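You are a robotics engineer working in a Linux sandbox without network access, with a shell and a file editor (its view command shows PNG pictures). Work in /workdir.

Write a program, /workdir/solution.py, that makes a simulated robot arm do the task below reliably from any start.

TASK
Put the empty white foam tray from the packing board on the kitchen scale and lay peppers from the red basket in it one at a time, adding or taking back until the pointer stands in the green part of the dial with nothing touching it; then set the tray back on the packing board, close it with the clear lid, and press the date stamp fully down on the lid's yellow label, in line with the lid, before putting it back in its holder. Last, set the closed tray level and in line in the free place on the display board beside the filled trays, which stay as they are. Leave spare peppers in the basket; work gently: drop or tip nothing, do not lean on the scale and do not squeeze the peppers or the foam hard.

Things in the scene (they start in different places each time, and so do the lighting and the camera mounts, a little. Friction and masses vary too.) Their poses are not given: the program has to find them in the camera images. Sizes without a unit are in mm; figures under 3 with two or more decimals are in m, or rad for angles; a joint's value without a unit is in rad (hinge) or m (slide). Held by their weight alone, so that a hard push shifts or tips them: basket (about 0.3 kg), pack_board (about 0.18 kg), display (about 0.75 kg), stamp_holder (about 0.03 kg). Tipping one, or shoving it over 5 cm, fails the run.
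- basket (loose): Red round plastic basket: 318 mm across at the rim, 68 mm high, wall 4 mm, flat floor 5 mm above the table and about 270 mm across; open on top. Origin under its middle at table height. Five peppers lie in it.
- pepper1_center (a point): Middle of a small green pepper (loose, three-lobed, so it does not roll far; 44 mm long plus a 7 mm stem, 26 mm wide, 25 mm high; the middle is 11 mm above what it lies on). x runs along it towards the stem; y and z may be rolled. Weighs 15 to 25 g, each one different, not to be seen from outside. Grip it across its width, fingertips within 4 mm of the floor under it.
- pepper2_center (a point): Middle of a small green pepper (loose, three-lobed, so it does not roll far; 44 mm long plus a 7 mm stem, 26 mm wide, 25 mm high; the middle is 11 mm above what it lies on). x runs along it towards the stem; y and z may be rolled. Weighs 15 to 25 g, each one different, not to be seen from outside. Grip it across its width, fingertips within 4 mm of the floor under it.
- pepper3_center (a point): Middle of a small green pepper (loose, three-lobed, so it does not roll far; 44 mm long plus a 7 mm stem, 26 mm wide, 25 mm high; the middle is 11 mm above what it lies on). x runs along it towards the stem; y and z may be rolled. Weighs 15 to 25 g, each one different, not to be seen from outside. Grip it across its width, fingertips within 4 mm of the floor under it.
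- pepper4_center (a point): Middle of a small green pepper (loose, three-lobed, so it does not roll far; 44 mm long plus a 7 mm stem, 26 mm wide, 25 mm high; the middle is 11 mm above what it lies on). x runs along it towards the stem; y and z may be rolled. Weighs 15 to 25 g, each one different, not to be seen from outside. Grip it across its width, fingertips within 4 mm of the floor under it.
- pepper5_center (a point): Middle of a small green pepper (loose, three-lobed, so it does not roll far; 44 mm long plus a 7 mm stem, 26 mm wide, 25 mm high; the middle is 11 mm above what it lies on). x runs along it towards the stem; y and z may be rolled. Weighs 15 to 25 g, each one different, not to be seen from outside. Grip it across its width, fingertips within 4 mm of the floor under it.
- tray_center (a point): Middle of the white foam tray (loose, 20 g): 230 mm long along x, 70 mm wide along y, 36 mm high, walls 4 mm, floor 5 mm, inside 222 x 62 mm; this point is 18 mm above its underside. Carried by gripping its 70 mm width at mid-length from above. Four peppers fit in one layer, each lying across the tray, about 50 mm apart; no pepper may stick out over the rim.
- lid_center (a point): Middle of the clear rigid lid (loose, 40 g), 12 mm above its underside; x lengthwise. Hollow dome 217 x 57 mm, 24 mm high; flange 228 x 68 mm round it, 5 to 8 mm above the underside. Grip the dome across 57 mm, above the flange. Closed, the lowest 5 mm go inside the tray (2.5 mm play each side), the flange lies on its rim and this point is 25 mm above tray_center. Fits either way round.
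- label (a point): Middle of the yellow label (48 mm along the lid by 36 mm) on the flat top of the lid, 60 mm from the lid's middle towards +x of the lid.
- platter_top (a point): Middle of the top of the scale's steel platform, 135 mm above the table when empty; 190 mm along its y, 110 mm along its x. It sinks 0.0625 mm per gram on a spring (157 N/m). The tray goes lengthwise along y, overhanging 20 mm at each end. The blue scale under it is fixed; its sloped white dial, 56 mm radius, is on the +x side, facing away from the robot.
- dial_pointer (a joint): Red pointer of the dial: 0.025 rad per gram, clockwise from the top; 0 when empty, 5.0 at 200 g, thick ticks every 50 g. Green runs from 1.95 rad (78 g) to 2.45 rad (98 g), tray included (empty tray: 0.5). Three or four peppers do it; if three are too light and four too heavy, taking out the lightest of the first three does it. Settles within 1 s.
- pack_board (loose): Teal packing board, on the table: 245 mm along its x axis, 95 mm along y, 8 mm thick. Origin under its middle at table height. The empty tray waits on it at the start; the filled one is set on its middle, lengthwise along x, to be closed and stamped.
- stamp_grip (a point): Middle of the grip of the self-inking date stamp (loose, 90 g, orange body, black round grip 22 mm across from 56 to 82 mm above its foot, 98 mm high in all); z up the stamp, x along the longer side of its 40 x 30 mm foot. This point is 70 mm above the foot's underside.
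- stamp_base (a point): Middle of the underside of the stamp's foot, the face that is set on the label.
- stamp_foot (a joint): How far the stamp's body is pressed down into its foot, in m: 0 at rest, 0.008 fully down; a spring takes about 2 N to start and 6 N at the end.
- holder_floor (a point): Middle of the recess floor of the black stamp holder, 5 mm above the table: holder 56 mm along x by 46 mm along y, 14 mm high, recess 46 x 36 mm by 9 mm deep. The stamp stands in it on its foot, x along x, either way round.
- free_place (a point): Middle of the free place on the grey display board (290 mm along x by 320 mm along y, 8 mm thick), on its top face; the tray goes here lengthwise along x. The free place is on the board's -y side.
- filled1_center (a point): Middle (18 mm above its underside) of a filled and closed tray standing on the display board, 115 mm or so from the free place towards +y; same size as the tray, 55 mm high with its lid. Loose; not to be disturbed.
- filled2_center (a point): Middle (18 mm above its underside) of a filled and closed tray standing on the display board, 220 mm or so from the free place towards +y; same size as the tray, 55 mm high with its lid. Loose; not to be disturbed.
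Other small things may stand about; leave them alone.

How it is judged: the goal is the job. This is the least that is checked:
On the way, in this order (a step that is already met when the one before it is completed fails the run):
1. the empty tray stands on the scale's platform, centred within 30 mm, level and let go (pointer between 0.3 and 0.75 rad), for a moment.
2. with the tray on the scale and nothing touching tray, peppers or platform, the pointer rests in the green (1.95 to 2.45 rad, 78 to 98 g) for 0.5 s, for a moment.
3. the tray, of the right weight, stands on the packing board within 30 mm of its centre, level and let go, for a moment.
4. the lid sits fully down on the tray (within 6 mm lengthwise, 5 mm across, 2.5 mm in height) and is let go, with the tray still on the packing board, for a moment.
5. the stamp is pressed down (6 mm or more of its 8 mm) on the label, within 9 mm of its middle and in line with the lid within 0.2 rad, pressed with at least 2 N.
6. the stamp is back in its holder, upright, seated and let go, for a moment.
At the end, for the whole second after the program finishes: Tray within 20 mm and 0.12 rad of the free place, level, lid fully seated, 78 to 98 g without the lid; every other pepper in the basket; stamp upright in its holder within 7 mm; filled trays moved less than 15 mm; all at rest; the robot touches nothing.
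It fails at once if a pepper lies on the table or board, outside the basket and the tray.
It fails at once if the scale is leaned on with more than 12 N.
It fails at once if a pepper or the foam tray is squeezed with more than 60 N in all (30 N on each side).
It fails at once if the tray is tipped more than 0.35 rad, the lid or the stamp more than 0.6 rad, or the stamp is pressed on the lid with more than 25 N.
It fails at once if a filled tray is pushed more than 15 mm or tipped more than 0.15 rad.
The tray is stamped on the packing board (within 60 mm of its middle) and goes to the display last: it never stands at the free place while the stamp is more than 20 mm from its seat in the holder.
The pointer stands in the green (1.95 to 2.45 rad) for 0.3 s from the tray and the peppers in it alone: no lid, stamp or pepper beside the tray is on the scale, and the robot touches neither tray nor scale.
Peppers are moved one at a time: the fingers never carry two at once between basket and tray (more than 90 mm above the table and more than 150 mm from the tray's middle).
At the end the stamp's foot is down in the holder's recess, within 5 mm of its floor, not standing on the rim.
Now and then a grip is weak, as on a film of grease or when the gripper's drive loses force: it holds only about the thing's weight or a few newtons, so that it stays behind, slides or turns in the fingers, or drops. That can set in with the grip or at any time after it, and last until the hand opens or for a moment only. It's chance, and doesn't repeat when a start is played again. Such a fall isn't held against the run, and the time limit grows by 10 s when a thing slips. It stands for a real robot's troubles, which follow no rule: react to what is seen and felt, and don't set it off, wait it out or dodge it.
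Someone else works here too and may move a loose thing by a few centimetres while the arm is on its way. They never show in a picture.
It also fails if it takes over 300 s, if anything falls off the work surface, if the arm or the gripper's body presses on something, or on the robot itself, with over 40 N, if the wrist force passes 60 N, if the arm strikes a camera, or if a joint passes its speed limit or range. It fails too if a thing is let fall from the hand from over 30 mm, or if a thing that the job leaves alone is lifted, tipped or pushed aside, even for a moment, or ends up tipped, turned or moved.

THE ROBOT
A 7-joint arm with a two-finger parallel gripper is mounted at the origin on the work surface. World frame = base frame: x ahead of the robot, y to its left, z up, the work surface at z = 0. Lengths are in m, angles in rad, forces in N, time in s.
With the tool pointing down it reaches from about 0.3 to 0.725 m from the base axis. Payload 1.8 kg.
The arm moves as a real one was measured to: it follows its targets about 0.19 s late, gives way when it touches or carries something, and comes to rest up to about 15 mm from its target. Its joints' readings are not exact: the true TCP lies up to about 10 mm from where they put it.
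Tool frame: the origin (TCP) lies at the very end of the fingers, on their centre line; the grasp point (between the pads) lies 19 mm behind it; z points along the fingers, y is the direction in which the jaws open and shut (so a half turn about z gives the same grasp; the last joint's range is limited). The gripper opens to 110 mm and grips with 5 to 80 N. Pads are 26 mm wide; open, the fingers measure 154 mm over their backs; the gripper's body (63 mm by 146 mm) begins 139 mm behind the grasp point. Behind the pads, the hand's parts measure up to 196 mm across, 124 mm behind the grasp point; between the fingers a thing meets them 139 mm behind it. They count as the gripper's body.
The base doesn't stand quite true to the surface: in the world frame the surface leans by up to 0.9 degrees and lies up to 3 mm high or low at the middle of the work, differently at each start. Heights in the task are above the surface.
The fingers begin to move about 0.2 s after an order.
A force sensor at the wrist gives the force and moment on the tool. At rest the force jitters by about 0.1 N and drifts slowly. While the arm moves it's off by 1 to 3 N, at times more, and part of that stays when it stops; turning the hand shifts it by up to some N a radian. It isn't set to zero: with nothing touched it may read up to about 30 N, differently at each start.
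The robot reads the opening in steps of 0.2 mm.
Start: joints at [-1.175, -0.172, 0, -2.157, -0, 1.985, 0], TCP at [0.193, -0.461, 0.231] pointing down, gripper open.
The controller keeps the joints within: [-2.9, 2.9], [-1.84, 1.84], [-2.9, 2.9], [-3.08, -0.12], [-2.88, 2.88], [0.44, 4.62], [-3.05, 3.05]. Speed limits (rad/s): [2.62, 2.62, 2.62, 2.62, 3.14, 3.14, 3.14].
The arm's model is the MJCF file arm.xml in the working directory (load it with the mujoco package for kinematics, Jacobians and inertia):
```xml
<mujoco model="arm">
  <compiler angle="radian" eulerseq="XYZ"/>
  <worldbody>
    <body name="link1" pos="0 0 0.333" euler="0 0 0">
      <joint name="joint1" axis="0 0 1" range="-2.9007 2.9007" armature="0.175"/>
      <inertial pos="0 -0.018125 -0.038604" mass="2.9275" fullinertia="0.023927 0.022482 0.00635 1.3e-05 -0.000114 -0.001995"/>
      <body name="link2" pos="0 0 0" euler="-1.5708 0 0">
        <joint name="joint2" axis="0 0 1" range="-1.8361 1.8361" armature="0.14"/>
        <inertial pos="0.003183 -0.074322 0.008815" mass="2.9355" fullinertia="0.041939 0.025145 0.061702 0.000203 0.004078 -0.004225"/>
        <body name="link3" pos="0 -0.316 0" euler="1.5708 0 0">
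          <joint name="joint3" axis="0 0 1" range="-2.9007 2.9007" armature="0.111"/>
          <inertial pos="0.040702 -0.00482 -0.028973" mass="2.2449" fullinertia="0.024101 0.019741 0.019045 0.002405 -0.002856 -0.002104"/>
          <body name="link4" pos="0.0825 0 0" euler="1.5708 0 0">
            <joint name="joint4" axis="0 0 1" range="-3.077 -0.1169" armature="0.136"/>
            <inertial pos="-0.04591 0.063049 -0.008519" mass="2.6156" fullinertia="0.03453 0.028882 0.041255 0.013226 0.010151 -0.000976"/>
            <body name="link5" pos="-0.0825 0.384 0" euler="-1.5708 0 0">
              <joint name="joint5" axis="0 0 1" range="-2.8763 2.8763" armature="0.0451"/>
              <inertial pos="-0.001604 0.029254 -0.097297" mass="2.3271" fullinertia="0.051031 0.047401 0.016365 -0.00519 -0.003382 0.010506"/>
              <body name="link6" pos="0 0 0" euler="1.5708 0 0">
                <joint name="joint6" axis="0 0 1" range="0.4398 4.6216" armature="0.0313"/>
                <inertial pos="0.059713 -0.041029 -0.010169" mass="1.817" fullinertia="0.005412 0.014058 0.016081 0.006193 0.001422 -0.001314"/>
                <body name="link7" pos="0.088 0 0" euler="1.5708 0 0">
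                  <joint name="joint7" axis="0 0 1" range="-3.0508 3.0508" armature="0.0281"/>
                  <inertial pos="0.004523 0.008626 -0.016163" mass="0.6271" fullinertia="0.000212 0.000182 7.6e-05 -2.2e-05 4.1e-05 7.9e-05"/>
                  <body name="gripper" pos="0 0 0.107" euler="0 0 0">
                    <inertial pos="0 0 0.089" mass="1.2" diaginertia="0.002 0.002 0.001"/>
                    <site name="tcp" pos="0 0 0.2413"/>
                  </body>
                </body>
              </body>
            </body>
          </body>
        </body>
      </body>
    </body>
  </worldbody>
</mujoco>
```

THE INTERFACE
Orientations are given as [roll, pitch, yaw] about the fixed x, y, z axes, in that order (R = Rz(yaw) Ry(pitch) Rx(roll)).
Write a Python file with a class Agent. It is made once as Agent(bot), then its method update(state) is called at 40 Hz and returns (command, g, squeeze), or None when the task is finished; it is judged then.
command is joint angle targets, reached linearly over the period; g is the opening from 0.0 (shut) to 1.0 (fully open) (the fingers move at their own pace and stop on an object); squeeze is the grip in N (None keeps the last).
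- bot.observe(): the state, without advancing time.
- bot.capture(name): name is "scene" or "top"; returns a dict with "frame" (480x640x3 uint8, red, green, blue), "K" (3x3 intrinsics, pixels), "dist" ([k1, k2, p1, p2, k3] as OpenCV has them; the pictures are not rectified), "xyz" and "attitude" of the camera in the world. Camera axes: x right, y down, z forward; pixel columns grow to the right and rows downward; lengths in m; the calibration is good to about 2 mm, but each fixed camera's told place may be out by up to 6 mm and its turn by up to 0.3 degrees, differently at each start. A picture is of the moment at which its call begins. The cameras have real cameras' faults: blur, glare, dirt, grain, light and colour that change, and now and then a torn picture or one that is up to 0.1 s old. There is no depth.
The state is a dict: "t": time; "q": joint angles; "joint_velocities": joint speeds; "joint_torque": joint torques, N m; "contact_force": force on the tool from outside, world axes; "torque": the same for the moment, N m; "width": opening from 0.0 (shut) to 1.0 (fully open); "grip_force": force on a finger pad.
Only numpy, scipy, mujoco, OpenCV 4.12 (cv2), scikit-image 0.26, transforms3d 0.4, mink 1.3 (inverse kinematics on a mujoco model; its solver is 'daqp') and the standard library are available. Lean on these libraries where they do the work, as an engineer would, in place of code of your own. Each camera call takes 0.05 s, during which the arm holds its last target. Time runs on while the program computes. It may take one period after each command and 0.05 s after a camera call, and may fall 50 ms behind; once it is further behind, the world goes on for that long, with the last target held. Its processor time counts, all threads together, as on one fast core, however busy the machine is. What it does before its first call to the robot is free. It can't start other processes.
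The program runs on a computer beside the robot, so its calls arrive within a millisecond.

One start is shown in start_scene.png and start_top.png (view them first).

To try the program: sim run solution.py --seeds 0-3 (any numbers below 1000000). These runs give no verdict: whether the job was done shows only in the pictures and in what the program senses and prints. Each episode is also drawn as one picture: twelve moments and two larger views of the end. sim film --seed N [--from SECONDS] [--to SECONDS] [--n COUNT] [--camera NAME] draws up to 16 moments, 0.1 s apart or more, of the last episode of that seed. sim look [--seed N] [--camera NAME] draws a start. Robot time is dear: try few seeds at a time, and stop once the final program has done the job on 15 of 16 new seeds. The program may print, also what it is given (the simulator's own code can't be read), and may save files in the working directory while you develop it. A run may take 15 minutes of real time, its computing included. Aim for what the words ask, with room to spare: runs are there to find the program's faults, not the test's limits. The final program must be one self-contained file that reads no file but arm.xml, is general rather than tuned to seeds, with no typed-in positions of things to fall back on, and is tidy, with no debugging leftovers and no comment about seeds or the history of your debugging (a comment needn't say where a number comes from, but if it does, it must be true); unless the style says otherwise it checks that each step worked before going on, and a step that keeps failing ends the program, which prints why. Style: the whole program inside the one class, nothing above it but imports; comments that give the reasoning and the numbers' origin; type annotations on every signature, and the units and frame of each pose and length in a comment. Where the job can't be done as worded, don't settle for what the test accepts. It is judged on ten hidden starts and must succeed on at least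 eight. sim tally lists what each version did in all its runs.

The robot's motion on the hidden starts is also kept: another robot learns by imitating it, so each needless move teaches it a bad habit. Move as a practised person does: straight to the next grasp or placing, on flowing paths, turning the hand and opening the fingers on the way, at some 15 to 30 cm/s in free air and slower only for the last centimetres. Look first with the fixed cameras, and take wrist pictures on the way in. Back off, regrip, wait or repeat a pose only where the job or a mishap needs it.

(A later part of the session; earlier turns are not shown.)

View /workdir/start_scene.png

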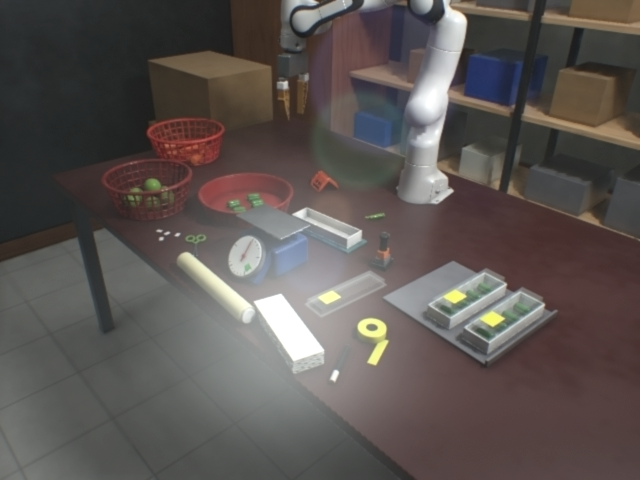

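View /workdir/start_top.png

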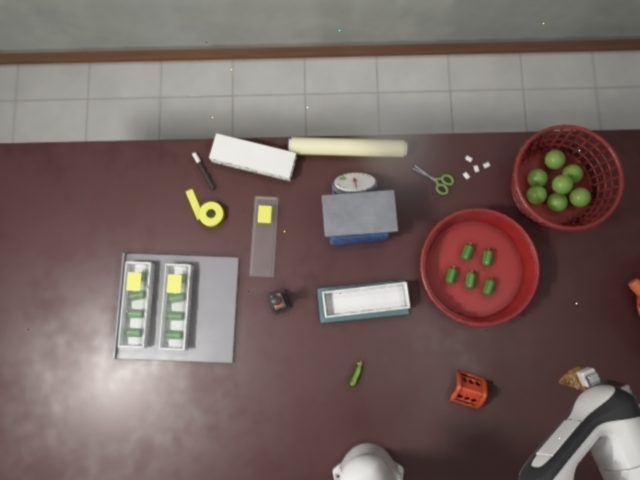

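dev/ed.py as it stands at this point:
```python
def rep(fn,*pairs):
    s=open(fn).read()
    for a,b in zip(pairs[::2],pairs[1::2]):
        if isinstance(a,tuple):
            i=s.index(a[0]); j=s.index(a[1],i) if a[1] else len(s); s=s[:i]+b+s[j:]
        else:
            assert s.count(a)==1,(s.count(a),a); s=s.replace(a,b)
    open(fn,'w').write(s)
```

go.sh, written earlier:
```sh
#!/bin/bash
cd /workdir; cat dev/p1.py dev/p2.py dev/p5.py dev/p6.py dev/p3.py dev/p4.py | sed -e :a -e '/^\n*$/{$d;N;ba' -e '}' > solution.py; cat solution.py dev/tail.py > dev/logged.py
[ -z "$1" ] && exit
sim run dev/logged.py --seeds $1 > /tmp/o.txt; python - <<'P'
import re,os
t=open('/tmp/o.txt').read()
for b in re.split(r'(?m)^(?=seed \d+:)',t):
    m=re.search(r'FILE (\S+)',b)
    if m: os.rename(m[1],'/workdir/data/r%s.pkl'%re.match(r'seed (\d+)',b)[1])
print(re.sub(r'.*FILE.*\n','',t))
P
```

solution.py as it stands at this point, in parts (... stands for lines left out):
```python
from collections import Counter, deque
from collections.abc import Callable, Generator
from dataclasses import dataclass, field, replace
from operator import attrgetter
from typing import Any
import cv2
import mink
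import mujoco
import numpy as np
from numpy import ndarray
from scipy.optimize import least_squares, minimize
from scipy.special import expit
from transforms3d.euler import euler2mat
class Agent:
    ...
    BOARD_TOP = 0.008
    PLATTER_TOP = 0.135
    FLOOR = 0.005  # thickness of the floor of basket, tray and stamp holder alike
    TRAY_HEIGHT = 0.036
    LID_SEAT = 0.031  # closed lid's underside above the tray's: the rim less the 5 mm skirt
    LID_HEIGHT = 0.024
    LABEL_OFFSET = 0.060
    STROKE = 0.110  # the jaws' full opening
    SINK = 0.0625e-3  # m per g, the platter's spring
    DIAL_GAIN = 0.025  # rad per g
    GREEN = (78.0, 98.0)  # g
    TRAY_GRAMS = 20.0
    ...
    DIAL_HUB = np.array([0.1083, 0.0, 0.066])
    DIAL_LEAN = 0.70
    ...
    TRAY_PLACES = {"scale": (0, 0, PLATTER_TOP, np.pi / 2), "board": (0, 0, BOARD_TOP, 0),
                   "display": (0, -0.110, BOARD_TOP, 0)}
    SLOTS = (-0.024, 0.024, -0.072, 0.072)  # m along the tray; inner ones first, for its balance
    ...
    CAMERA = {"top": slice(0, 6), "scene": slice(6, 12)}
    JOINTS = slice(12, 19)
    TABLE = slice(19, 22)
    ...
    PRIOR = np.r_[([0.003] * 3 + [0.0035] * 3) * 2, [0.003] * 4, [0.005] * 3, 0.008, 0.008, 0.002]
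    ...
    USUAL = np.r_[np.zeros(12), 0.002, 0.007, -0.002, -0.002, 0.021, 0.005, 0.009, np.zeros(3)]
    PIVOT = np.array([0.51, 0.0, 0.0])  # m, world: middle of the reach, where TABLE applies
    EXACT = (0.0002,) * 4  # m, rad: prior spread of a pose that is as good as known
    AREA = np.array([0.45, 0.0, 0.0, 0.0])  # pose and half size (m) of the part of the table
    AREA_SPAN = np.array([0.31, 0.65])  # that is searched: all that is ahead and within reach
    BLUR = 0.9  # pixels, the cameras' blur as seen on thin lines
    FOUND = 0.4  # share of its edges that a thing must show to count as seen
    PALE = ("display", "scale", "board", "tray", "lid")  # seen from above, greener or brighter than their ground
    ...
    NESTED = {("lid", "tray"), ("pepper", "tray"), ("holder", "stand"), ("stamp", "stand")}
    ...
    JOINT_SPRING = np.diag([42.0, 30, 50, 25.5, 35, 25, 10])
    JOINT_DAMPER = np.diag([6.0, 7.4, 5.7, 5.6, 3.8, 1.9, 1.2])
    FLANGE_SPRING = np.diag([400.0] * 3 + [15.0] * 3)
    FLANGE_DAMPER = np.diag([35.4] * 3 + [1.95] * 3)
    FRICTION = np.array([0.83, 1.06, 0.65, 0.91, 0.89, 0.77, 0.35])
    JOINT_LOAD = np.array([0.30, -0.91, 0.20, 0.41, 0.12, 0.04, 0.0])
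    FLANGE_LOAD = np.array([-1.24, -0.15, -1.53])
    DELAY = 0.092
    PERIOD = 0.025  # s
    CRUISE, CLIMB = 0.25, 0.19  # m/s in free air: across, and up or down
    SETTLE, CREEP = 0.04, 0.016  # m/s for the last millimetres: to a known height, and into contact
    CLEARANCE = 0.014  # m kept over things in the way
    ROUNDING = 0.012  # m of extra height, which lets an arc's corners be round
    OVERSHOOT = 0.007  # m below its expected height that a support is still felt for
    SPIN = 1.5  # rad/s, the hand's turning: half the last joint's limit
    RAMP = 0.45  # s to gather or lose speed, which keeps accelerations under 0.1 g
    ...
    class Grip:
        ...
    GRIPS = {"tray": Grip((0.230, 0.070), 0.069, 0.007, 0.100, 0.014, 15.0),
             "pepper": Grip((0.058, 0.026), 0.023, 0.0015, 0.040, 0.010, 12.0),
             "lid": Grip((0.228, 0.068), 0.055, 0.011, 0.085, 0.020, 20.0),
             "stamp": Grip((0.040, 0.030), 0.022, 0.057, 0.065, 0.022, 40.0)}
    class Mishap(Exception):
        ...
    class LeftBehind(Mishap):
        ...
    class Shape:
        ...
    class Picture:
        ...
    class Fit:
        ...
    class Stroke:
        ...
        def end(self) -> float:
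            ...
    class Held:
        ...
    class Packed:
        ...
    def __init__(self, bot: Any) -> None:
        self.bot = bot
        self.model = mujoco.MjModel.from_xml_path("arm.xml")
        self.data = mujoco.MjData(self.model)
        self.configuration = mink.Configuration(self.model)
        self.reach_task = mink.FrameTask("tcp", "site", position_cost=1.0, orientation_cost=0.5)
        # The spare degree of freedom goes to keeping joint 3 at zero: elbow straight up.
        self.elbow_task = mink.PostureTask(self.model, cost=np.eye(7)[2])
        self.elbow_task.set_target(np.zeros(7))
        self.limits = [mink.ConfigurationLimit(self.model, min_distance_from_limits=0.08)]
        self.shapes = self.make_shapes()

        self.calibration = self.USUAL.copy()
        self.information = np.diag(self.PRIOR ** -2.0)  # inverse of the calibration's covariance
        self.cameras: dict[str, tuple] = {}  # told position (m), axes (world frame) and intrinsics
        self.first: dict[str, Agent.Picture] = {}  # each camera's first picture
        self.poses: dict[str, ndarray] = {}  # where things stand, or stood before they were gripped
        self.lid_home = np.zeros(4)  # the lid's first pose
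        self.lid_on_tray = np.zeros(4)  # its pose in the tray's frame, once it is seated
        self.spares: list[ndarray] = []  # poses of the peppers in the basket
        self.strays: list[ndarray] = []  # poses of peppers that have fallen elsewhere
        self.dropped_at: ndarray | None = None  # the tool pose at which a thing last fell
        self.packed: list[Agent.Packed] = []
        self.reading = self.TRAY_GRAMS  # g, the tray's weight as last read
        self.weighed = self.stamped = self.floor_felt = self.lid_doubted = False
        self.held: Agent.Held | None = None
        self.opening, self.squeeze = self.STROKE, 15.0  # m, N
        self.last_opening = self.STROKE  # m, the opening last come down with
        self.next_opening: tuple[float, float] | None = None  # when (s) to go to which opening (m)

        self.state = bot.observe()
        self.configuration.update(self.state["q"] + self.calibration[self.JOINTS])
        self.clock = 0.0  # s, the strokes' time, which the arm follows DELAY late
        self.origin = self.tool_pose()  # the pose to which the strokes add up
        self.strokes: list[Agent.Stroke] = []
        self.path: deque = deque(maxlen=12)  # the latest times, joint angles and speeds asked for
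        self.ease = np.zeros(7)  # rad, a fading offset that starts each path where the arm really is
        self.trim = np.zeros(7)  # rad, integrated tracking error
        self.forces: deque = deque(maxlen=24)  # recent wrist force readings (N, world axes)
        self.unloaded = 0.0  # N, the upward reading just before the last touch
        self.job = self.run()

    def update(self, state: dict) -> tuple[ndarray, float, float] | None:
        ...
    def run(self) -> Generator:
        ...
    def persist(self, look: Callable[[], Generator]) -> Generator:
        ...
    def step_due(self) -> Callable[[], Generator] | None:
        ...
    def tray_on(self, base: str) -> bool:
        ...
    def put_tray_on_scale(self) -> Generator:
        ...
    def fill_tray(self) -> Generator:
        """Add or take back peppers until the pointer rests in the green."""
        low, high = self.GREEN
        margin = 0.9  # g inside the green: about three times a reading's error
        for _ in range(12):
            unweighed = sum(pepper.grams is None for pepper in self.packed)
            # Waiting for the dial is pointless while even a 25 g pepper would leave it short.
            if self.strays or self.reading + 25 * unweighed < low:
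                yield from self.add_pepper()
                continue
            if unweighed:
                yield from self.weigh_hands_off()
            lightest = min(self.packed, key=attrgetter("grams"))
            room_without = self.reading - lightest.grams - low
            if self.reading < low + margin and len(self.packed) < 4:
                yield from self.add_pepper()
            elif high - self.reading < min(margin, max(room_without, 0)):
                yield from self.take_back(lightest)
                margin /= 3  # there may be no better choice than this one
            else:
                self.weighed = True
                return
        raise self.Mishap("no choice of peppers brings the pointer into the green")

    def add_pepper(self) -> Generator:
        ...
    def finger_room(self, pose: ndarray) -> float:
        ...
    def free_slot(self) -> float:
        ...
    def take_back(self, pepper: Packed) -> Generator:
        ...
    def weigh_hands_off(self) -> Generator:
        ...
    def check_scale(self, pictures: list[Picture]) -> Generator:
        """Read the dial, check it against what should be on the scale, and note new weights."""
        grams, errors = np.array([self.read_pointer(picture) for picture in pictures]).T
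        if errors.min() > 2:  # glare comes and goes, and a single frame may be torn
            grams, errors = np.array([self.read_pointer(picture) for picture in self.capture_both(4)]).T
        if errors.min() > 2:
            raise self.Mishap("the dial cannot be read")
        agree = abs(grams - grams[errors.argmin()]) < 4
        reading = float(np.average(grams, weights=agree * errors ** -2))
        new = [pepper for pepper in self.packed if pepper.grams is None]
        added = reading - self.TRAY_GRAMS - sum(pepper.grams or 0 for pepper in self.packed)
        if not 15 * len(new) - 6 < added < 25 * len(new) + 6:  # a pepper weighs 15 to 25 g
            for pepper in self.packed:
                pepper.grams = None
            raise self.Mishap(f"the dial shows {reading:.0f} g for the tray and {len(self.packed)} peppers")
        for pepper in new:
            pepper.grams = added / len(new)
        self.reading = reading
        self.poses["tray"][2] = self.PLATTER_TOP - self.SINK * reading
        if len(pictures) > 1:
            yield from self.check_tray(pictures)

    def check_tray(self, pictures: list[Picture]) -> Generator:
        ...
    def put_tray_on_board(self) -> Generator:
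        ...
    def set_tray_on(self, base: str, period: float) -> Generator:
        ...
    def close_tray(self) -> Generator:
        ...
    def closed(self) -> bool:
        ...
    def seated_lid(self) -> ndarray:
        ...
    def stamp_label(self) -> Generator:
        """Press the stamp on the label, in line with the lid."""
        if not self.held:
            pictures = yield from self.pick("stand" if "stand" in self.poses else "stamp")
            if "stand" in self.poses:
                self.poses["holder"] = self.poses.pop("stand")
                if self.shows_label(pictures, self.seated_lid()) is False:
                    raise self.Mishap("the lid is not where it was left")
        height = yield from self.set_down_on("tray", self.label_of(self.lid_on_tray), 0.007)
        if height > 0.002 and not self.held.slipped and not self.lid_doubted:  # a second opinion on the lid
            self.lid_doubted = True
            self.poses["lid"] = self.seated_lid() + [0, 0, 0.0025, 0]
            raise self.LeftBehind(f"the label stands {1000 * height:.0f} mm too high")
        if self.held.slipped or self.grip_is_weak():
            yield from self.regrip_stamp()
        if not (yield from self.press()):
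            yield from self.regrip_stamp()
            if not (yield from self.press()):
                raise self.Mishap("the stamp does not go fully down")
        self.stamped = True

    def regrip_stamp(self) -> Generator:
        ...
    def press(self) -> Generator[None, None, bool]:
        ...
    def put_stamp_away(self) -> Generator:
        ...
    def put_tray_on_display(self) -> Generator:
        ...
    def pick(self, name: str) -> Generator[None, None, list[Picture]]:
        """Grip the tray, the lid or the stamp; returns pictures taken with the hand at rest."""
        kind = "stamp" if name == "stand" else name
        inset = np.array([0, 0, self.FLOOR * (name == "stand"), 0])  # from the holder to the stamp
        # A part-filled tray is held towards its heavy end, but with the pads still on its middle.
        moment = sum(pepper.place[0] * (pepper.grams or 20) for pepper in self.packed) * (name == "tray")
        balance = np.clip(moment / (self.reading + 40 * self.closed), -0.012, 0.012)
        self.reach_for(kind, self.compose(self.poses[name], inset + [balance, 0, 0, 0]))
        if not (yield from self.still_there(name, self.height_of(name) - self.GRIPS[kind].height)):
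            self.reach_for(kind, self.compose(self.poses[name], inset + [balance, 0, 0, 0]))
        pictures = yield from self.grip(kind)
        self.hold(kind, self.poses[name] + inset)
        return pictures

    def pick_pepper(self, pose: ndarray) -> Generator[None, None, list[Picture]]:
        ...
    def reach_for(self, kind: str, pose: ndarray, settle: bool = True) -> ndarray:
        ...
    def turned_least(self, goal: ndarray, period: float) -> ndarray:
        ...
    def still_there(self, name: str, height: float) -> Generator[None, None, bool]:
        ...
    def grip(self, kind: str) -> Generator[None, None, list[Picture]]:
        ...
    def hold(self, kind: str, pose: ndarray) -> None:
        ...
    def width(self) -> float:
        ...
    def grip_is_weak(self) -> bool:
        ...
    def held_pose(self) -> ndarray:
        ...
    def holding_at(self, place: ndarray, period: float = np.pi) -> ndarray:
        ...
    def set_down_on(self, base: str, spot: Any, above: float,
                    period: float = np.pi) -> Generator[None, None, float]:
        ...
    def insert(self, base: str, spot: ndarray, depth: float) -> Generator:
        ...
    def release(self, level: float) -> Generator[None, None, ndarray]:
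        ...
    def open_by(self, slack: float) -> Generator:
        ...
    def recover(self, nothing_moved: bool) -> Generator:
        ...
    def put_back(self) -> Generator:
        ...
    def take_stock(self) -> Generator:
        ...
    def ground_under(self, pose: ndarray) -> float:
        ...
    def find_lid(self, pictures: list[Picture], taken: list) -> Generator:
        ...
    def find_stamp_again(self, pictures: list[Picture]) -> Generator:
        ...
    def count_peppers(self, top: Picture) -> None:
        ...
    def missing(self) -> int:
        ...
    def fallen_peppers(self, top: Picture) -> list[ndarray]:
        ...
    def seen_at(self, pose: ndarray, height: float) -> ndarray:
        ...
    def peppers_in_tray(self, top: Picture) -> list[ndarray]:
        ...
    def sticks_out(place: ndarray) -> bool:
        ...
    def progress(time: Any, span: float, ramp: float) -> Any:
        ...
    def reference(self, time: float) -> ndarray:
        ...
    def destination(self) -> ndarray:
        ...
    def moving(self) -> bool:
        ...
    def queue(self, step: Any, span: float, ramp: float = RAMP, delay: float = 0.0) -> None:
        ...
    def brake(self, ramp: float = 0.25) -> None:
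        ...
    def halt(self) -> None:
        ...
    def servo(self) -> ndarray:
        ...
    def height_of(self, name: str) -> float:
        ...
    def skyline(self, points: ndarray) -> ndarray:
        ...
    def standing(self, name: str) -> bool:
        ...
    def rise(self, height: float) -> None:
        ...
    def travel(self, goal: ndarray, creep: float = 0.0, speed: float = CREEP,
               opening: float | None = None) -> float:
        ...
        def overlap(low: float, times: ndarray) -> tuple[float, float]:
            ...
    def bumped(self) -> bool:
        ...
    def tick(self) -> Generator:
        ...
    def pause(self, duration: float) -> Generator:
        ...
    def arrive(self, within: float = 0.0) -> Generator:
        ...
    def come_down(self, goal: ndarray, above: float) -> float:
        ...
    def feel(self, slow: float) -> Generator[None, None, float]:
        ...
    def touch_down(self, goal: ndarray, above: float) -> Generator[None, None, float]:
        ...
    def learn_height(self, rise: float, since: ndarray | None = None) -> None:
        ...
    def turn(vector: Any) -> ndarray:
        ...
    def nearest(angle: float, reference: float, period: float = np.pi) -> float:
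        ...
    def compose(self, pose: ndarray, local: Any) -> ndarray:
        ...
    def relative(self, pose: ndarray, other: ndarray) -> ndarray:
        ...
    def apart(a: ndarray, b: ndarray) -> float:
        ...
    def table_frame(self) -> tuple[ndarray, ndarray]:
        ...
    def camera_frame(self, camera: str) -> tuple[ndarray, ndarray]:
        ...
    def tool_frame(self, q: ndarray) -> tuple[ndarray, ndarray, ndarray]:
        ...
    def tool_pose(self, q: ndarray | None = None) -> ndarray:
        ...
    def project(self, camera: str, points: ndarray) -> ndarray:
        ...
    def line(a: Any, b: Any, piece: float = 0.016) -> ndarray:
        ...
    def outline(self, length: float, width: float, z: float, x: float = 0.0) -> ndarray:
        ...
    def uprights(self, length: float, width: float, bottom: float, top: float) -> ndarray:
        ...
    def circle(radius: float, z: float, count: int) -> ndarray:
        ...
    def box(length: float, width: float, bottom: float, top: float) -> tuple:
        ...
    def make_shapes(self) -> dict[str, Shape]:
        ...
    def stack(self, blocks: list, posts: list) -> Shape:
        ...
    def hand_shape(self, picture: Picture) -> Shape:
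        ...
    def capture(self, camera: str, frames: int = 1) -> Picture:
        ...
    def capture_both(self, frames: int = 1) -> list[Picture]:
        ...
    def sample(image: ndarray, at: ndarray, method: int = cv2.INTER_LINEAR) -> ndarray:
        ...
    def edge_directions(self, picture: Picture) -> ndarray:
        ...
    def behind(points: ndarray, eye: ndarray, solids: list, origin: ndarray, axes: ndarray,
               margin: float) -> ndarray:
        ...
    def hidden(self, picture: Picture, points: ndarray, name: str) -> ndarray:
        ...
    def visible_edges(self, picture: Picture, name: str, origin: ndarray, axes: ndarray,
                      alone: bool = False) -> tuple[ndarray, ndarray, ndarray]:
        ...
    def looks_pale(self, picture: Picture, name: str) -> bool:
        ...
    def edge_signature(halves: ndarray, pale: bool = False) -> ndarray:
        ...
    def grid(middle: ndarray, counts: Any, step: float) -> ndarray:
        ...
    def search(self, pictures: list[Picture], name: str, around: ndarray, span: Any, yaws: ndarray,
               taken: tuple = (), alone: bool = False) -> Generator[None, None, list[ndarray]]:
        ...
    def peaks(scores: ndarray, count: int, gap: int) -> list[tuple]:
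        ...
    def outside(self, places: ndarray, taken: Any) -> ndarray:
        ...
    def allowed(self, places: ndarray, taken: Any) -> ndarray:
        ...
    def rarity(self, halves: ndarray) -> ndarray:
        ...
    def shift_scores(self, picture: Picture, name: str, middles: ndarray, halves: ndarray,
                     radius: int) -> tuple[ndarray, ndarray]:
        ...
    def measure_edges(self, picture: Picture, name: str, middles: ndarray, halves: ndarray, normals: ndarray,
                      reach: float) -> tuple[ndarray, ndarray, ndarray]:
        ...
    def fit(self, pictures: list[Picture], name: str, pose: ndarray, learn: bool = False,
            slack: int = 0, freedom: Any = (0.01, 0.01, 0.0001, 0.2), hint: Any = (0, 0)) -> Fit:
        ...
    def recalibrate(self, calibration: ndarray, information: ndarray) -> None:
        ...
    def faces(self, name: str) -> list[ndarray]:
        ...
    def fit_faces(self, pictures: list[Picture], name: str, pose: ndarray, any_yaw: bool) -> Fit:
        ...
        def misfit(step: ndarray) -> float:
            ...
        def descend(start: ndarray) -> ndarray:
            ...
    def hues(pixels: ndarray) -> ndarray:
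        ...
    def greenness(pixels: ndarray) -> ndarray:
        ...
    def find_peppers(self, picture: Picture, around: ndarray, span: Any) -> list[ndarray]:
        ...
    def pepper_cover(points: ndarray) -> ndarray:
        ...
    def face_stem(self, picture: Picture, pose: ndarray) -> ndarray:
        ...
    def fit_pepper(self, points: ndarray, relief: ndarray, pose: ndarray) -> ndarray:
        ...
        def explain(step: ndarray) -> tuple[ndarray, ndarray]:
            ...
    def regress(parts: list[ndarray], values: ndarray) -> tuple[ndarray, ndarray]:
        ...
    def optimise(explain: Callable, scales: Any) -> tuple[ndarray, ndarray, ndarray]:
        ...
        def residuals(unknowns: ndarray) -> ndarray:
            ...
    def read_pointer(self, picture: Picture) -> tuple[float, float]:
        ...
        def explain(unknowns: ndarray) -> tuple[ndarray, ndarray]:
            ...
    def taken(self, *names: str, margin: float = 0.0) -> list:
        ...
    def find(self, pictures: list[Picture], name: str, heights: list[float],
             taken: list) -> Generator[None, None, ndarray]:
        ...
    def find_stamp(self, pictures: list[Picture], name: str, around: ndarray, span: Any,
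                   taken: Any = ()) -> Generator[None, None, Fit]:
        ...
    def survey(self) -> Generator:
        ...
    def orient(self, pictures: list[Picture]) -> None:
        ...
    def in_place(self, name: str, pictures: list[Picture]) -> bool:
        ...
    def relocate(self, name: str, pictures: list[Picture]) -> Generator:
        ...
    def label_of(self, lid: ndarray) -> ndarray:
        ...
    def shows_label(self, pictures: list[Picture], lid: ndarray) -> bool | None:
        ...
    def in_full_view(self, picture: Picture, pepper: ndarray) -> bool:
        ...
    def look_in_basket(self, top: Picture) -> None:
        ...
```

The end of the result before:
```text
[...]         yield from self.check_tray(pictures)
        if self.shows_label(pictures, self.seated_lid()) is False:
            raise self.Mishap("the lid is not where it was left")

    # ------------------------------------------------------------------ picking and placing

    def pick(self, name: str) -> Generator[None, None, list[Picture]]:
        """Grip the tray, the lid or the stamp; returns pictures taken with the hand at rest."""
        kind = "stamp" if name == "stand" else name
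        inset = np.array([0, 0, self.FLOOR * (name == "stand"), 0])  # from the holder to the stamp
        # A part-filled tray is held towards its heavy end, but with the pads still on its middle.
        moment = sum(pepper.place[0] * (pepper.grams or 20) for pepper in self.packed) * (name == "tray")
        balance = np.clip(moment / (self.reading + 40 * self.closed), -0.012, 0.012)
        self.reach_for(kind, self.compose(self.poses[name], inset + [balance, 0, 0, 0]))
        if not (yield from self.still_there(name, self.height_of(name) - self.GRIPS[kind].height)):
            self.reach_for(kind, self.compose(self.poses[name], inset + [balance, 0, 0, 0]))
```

```bash
cd /workdir/dev && export OMP_NUM_THREADS=1 && awk 'length>120' ../solution.py; cat > /tmp/e.py <<'E'
import sys; sys.path.insert(0,'.')
from ed import rep
rep('p5.py','''        margin = 0.9  # g inside the green: about three times a reading's error
''','''        caution = 1.0
''','''            lightest = min(''','''            margin = caution * self.reading_doubt  # g to keep inside the green
            lightest = min(''','margin /= 3','caution /= 3',
'''        self.reading = reading
''','''        # From the side the empty tray reads true to 0.3 g; the top view differs from that by up to 2 g.
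        self.reading, self.reading_doubt = reading, 0.9 if errors[-1] < 0.8 else 2.0
''',
'''        """Read the dial, check it against what should be on the scale, and note new weights."""''',
'''        """Read the dial, check it against what should be on the scale, and note new weights.

        The last picture is the scene camera's.
        """''',
'''        balance = np.clip(moment / (self.reading + 40 * self.closed), -0.012, 0.012)
''','''        balance = np.clip(moment / (self.reading + 40 * self.closed), -0.012, 0.012)  # the lid weighs 40 g
''','''        """Press the stamp on the label, in line with the lid."""''','''        """Press the stamp on the label, in line with the lid; it stays in the hand."""''')
rep('p2.py','''        self.weighed =''','''        self.reading_doubt = 0.0  # g by which that reading may be out
        self.weighed =''')
E
python /tmp/e.py; ./go.sh; sed -n '/def fit_faces/,/peppers and dial/p;/def find(self/,$p' ../solution.py; python -m pyflakes ../solution.py 2>&1 | head
```

```text
            if not self.held and self.width() < 0.02:  # the fingers have shut above the thing: open them before going down
                row[:, size + 4 + 3 * index:size + 7 + 3 * index] = np.c_[normals, np.where(name == "basket", 1, brighter)]
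        sector = (abs(np.arctan2(right, up) - np.mean(self.GREEN) * self.DIAL_GAIN) < 0.7) & (np.hypot(up, right) > 0.016)
            red, green, blue = cv2.split(self.sample(picture.pixels, self.project(picture.camera, places + [0, 0, 0.04])))
unused {'Grip', 'CREEP'}
    def fit_faces(self, pictures: list[Picture], name: str, pose: ndarray, any_yaw: bool) -> Fit:
        """Fit the stamp or its holder, starting within a centimetre and, unless `any_yaw`, 0.3 rad.

        Their edges lie only a pixel or two apart, too close to measure singly. So the faces are
        painted, each in whatever colour suits best, and the painting is compared with the picture.
        """
        faces = self.faces(name)
        corners, breaks = np.vstack(faces), np.cumsum([len(face) for face in faces])[:-1]
        views = []
        for picture in pictures:
            at = self.project(picture.camera, corners @ self.turn([0, 0, pose[3]]).T + pose[:3])
            low, high = at.min(0).astype(int) - 6, at.max(0).astype(int) + 8
            pixels = np.mgrid[low[0]:high[0], low[1]:high[1]].T
            eye, axes = self.camera_frame(picture.camera)
            rays = np.insert(pixels.reshape(-1, 2), 2, 1, 1) @ np.linalg.inv(self.cameras[picture.camera][2]).T
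            seen = ~self.hidden(picture, eye + rays @ axes.T * ((pose[:3] - eye) @ axes[:, 2]), name)
            if seen.mean() > 0.4:
                colours = self.sample(picture.pixels, pixels).reshape(-1, 3)[seen]
                colours = self.hues(colours) + 0.1 * colours  # mostly hue, or a shadow would pass for a face
                ramps = (pixels - (low + high) / 2).reshape(-1, 2)[seen]
                rim = (abs(ramps) > (high - low) / 2 - 4).any(1)  # the ground shows how glare slopes
                slopes = self.regress([*ramps[rim].T, np.ones(rim.sum())], colours[rim])[1][:2]
                colours -= ramps @ slopes
                views.append((picture, low, high - low, seen, colours))

        def misfit(step: ndarray) -> float:
            """Misfit of the pose moved by `step` (x, y in m, yaw in rad)."""
            points = corners @ self.turn([0, 0, pose[3] + step[2]]).T + pose[:3] + [*step[:2], 0]
            total = 0.0
            for picture, low, size, seen, colours in views:
                canvas, count = np.zeros(4 * size[::-1], np.uint8), 0  # four times as fine
                at = (self.project(picture.camera, points) - low) * 4 + 1.5
                for face in np.split((at * 16).astype(np.int32), breaks):
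                    if len(face) > 4 or cv2.contourArea(face, True) < 0:  # it faces the camera
                        count += 1
                        cv2.fillConvexPoly(canvas, cv2.convexHull(face), count, shift=4)
                cover = np.eye(count + 1, dtype=np.float32)[canvas]
                cover = cv2.resize(cover, size, interpolation=cv2.INTER_AREA)
                cover = cv2.GaussianBlur(cover, (5, 5), self.BLUR).reshape(len(seen), -1)[seen]
                # Each colour is drawn towards its face's mean, lest a sliver take a wild one.
                sums = cover.T @ colours
                palette = np.linalg.solve(cover.T @ cover + np.eye(count + 1),
                                          sums + sums / (cover.sum(0)[:, None] + 1e-6))
                errors = ((colours - cover @ palette) ** 2).sum(1)
                total += np.log(np.sqrt(errors + 2).mean())
            return total

        def descend(start: ndarray) -> ndarray:
            """The step (x, y in m, yaw in rad) of least misfit near `start`."""
            simplex = start + np.vstack([np.zeros(3), np.diag([0.003, 0.003, 0.15])])
            return minimize(misfit, start, method="Nelder-Mead", options={"initial_simplex": simplex, "maxfev": 35}).x

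        best = min(self.grid(np.zeros(3), (2, 2), 0.005).reshape(-1, 3), key=misfit)
        if any_yaw:  # length and width differ little, so the best yaw is also tried a quarter turn round
            best = min(best + np.outer(np.arange(-4, 4), [0, 0, np.pi / 8]), key=misfit)
            best = min(descend(best), descend(best + [0, 0, np.pi / 2]), key=misfit)
        pose = pose + np.insert(descend(best), 2, 0)
        return self.Fit(pose, self.fit(pictures, name, pose, freedom=self.EXACT).support)

    # ------------------------------------------------------------------ peppers and dial
    def find(self, pictures: list[Picture], name: str, heights: list[float],
             taken: list) -> Generator[None, None, ndarray]:
        """Find a thing anywhere within reach, its underside at one of `heights` (m).

        The top picture, which comes first, proposes places, and all the pictures judge them.
        """
        radius = np.linalg.norm(self.shapes[name].edges[:, 0, :2], axis=1).max()
        period = {"basket": 0.01, "lid": 2 * np.pi}.get(name, np.pi)
        yaws = np.arange(-period / 2, period / 2, 0.005 / radius)  # the corners move 5 mm a step
        fits = []
        for height in heights:
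            candidates = yield from self.search(pictures[:1], name, self.AREA + [0, 0, height, 0],
                                                self.AREA_SPAN, yaws, taken, True)
            fits += [self.fit(pictures, name, pose) for pose in candidates]
        if name == "lid":  # a tray has nearly the same outline, but no label
            fits = [fit for fit in fits if self.shows_label(pictures, fit.pose)] or fits
        # A pose slid along its long edges scores nearly as well, so the neighbourhood gets a finer search.
        rough = max(fits, key=attrgetter("support")).pose
        yaws = rough[3] + np.arange(-3, 4) * 0.002 / radius
        fits += [self.fit(pictures, name, pose) for pose in (yield from self.search(pictures, name, rough, 0.04, yaws))]
        best = max(fits, key=attrgetter("support"))
        if best.support < self.FOUND:
            raise self.Mishap(f"the {name} cannot be found")
        return best.pose

    def find_stamp(self, pictures: list[Picture], name: str, around: ndarray, span: Any,
                   taken: Any = ()) -> Generator[None, None, Fit]:
        """Find the stamp within `span` (m along x, y) of the pose `around`.

        Colours propose places: it has an orange body, yet from above it is mostly black.
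        Edges then judge them.
        """
        places = self.grid(around, (np.broadcast_to(span, 2) / 0.003).astype(int), 0.003)
        above = self.sample(pictures[0].pixels, self.project("top", places + [0, 0, 0.025]))
        merits = self.allowed(places, taken).astype(np.float32)
        for red in (above[..., 0], 255 * above[..., 0] / (above.sum(2) + 3)):  # darker than its ground, and greyer
            lack = np.log((cv2.medianBlur(red.astype(np.uint8), 41) + 3.0) / (red + 3))
            merits *= cv2.GaussianBlur(lack.clip(-0.1, 0.5), (0, 0), 6).clip(0) + 0.005
        for picture in pictures:
            red, green, blue = cv2.split(self.sample(picture.pixels, self.project(picture.camera, places + [0, 0, 0.04])))
            orange = cv2.GaussianBlur(np.minimum(red - green, 2 * (green - blue)) / (red + 20), (0, 0), 1)
            merits *= cv2.GaussianBlur(cv2.morphologyEx(orange, cv2.MORPH_TOPHAT, np.ones((15, 15))), (0, 0), 3) + 0.02
        fits = []
        for peak in self.peaks(merits, 4, 25):
            poses = yield from self.search(pictures, name, np.r_[places[peak], 0], 0.024, np.arange(0, np.pi, 0.2))
            for pose in poses:
                seen = self.fit(pictures, name, pose, freedom=(0.0015, 0.0015, 0.0001, 0.1))
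                fits.append(self.Fit(seen.pose, seen.support * merits[peak] ** 0.2))
        return self.fit_faces(pictures, name, max(fits, key=attrgetter("support")).pose, True)

    def survey(self) -> Generator:
        """Find everything before moving, and reconcile the cameras and the table."""
        self.shapes, self.poses = self.make_shapes(), {}
        self.calibration, self.information = self.USUAL.copy(), np.diag(self.PRIOR ** -2.0)
        pictures = self.capture_both(4)
        self.first = {picture.camera: picture for picture in pictures}
        freedom = (0.01, 0.01, 0.0007, 0.2)  # lighting makes things look up to 1 mm high or low
        # In a picture of hue alone, the display is not mixed up with the white trays on it.
        top, scene = pictures
        hues = replace(top, pixels=self.hues(top.pixels), grain=1.0)
        # The cameras may at first disagree by 8 pixels. Three large things together show how.
        agreement = 0
        for name, views in (("display", [hues, top]), ("scale", [top]), ("basket", [top])):
            pose = self.poses[name] = yield from self.find(views, name, [0], self.taken(*self.poses))
            _, middles, halves = self.visible_edges(scene, name, pose[:3], self.turn([0, 0, pose[3]]))
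            shifts, scores = self.shift_scores(scene, name, middles, halves, 9)
            agreement = agreement + cv2.dilate(scores.reshape(19, 19), None).ravel()
        self.fit(pictures, "scale", self.poses["scale"], True, 2, freedom, shifts[agreement.argmax()])
        self.fit(pictures, "basket", self.poses["basket"], True, 3, freedom)
        self.orient(pictures)
        self.poses["display"] = self.fit(pictures, "display", self.poses["display"], True, 4, freedom).pose
        self.poses["display"][2] = 0
        for name, height in (("lid", 0), ("tray", self.BOARD_TOP)):
            self.poses[name] = yield from self.find(pictures, name, [height], self.taken(*self.poses))
            self.fit(pictures, name, self.poses[name], True, 0, freedom)
        under = self.poses["tray"] * [1, 1, 0, 1]
        boards = yield from self.search(pictures, "board", under, 0.03, under[3] + np.arange(-0.3, 0.3, 0.04))
        self.poses["board"] = boards[0]
        self.fit(pictures, "board", boards[0], True, 0, freedom)
        self.fit(pictures[1:], "hand", np.zeros(4), True, 7, self.EXACT)
        for name, pose in self.poses.items():  # once more, under the final calibration
            self.poses[name] = self.fit(pictures, name, pose).pose
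        taken = self.taken(*self.poses, margin=0.025) + [(self.poses["scale"], 0.17, 0.11)]  # the dial juts out
        stand = yield from self.find_stamp(pictures, "stand", self.AREA, self.AREA_SPAN, taken)
        if stand.support < 0.75 * self.FOUND:  # its black edges show poorly
            raise self.Mishap("the stamp cannot be found")
        self.poses["stand"], self.lid_home = stand.pose, self.poses["lid"].copy()
        self.look_in_basket(top)

    def orient(self, pictures: list[Picture]) -> None:
        """Settle which way round the scale and the display stand; their outlines do not tell.

        The dial faces away from the robot, and the display's free side has less to see on it.
        """
        scale, display = self.poses["scale"], self.poses["display"]
        scale[3] = self.nearest(scale[3], np.arctan2(scale[1], scale[0]))
        side = self.grid(np.array(self.TRAY_PLACES["display"]), (30, 8), 0.004) @ self.turn([0, 0, display[3]]).T
        busy = [sum(self.sample(picture.pixels, self.project(picture.camera, display[:3] + points)).std((0, 1)).sum()
                    for picture in pictures) for points in (side, side * [-1, -1, 1])]
        display[3] += np.pi * (busy[0] > busy[1])
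        shape = self.shapes["display"]  # a raised lip doubles its edge on the filled side: leave that out
        shape.edges = shape.edges[shape.edges[:, 0, 1] < 0.159]

    def in_place(self, name: str, pictures: list[Picture]) -> bool:
        """A quick check that a thing's edges fit best where it is noted to be.

        Glare may spoil one view, so a single picture that agrees is enough.
        """
        pose, verdicts = self.poses[name], []
        if name == "tray" and self.closed and self.shows_label(pictures, self.seated_lid()):
            return True  # the lid blurs the tray's own edges
        for picture in pictures:
            _, middles, halves = self.visible_edges(picture, name, pose[:3], self.turn([0, 0, pose[3]]))
            if len(middles) >= 8:
                shifts, scores = self.shift_scores(picture, name, middles, halves, 14)
                near = np.linalg.norm(shifts, axis=1) <= (2 if picture.camera == "top" else 1.5)  # about 6 mm
                # Much of the lid's or the basket's outline still fits after a move: their test is keener.
                verdicts.append(scores[near].max() > (0.93 if name in ("lid", "basket") else 0.83) * scores.max())
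        return any(verdicts) or not verdicts

    def relocate(self, name: str, pictures: list[Picture]) -> Generator:
        """Find a thing within 6 cm and 0.4 rad of its noted pose.

        That pose came from a clear view or from the jaws, so only a plainly better one replaces it.
        """
        noted = pose = self.poses[name]
        unmoved = self.in_place(name, pictures)
        if not unmoved:
            yaws = pose[3] + (np.zeros(1) if name == "basket" else np.arange(-0.4, 0.41, 0.05))
            pose = (yield from self.search(pictures, name, pose, 0.06, yaws))[0]
        small = name in ("stand", "stamp", "holder")
        seen = self.fit_faces(pictures, name, pose, False) if small else self.fit(pictures, name, pose)
        before = self.fit(pictures, name, noted, freedom=self.EXACT)
        if not unmoved and max(seen.support, before.support) < self.FOUND * (0.5 if small else 1):
            raise self.Mishap(f"the {name} is not where it was")
        if name == "lid":  # with the top view blocked it seems a few mm off; the first pictures tell how far
            blocked = [replace(self.first[picture.camera], q=picture.q) for picture in pictures]
            clear = list(self.first.values())
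            seen.pose += self.fit(clear, name, self.lid_home).pose - self.fit(blocked, name, self.lid_home).pose
        differs = self.apart(seen.pose, noted) > 0.004 or abs(seen.pose - noted)[3] > (0.15 if small else 0.03)
        if name == "board" or (differs and seen.support > before.support):  # the tray hid the board
            self.poses[name] = seen.pose

    def label_of(self, lid: ndarray) -> ndarray:
        """The label's pose on a lid at a pose, in the same frame."""
        return self.compose(lid, [self.LABEL_OFFSET, 0, self.LID_HEIGHT, 0])

    def shows_label(self, pictures: list[Picture], lid: ndarray) -> bool | None:
        """Whether the label shows where a lid at a pose has it; None if glare or the arm hides it."""
        label, verdict = self.label_of(lid), None
        axes = self.turn([0, 0, lid[3]])
        local = self.grid(np.zeros(3), (12, 9), 0.003).reshape(-1, 3)
        inside, points = (abs(local[:, :2]) < [0.025, 0.019]).all(1), label[:3] + local @ axes.T
        for picture in pictures:
            seen = ~self.hidden(picture, points, "lid")
            red, green, blue = self.sample(picture.pixels, self.project(picture.camera, points[None]))[0].T
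            if seen.mean() > 0.6:
                yellow = np.minimum(red, green) - blue
                if np.ptp(yellow[seen]) > 8 and np.corrcoef(yellow[seen], inside[seen])[0, 1] > 0.6:
                    return True
                if np.median(green[inside]) < 245:
                    verdict = False
        return verdict

    def in_full_view(self, picture: Picture, pepper: ndarray) -> bool:
        """Whether nothing hides any part of a pepper at a pose."""
        return not self.hidden(picture, pepper[:3] + self.circle(0.025, 0.013, 6)[:, 0], "pepper").any()

    def look_in_basket(self, top: Picture) -> None:
        """Update the spare peppers' poses; those that the arm hides keep their last."""
        floor = self.poses["basket"] + [0, 0, self.FLOOR, 0]
        seen = [pose for pose in self.find_peppers(top, floor, 0.135)
                if self.apart(pose, floor) < 0.14 and self.in_full_view(top, pose)]
        self.spares = seen + [pose for pose in self.spares if not self.in_full_view(top, pose)
                              and all(self.apart(pose, other) > 0.02 for other in seen)]
```

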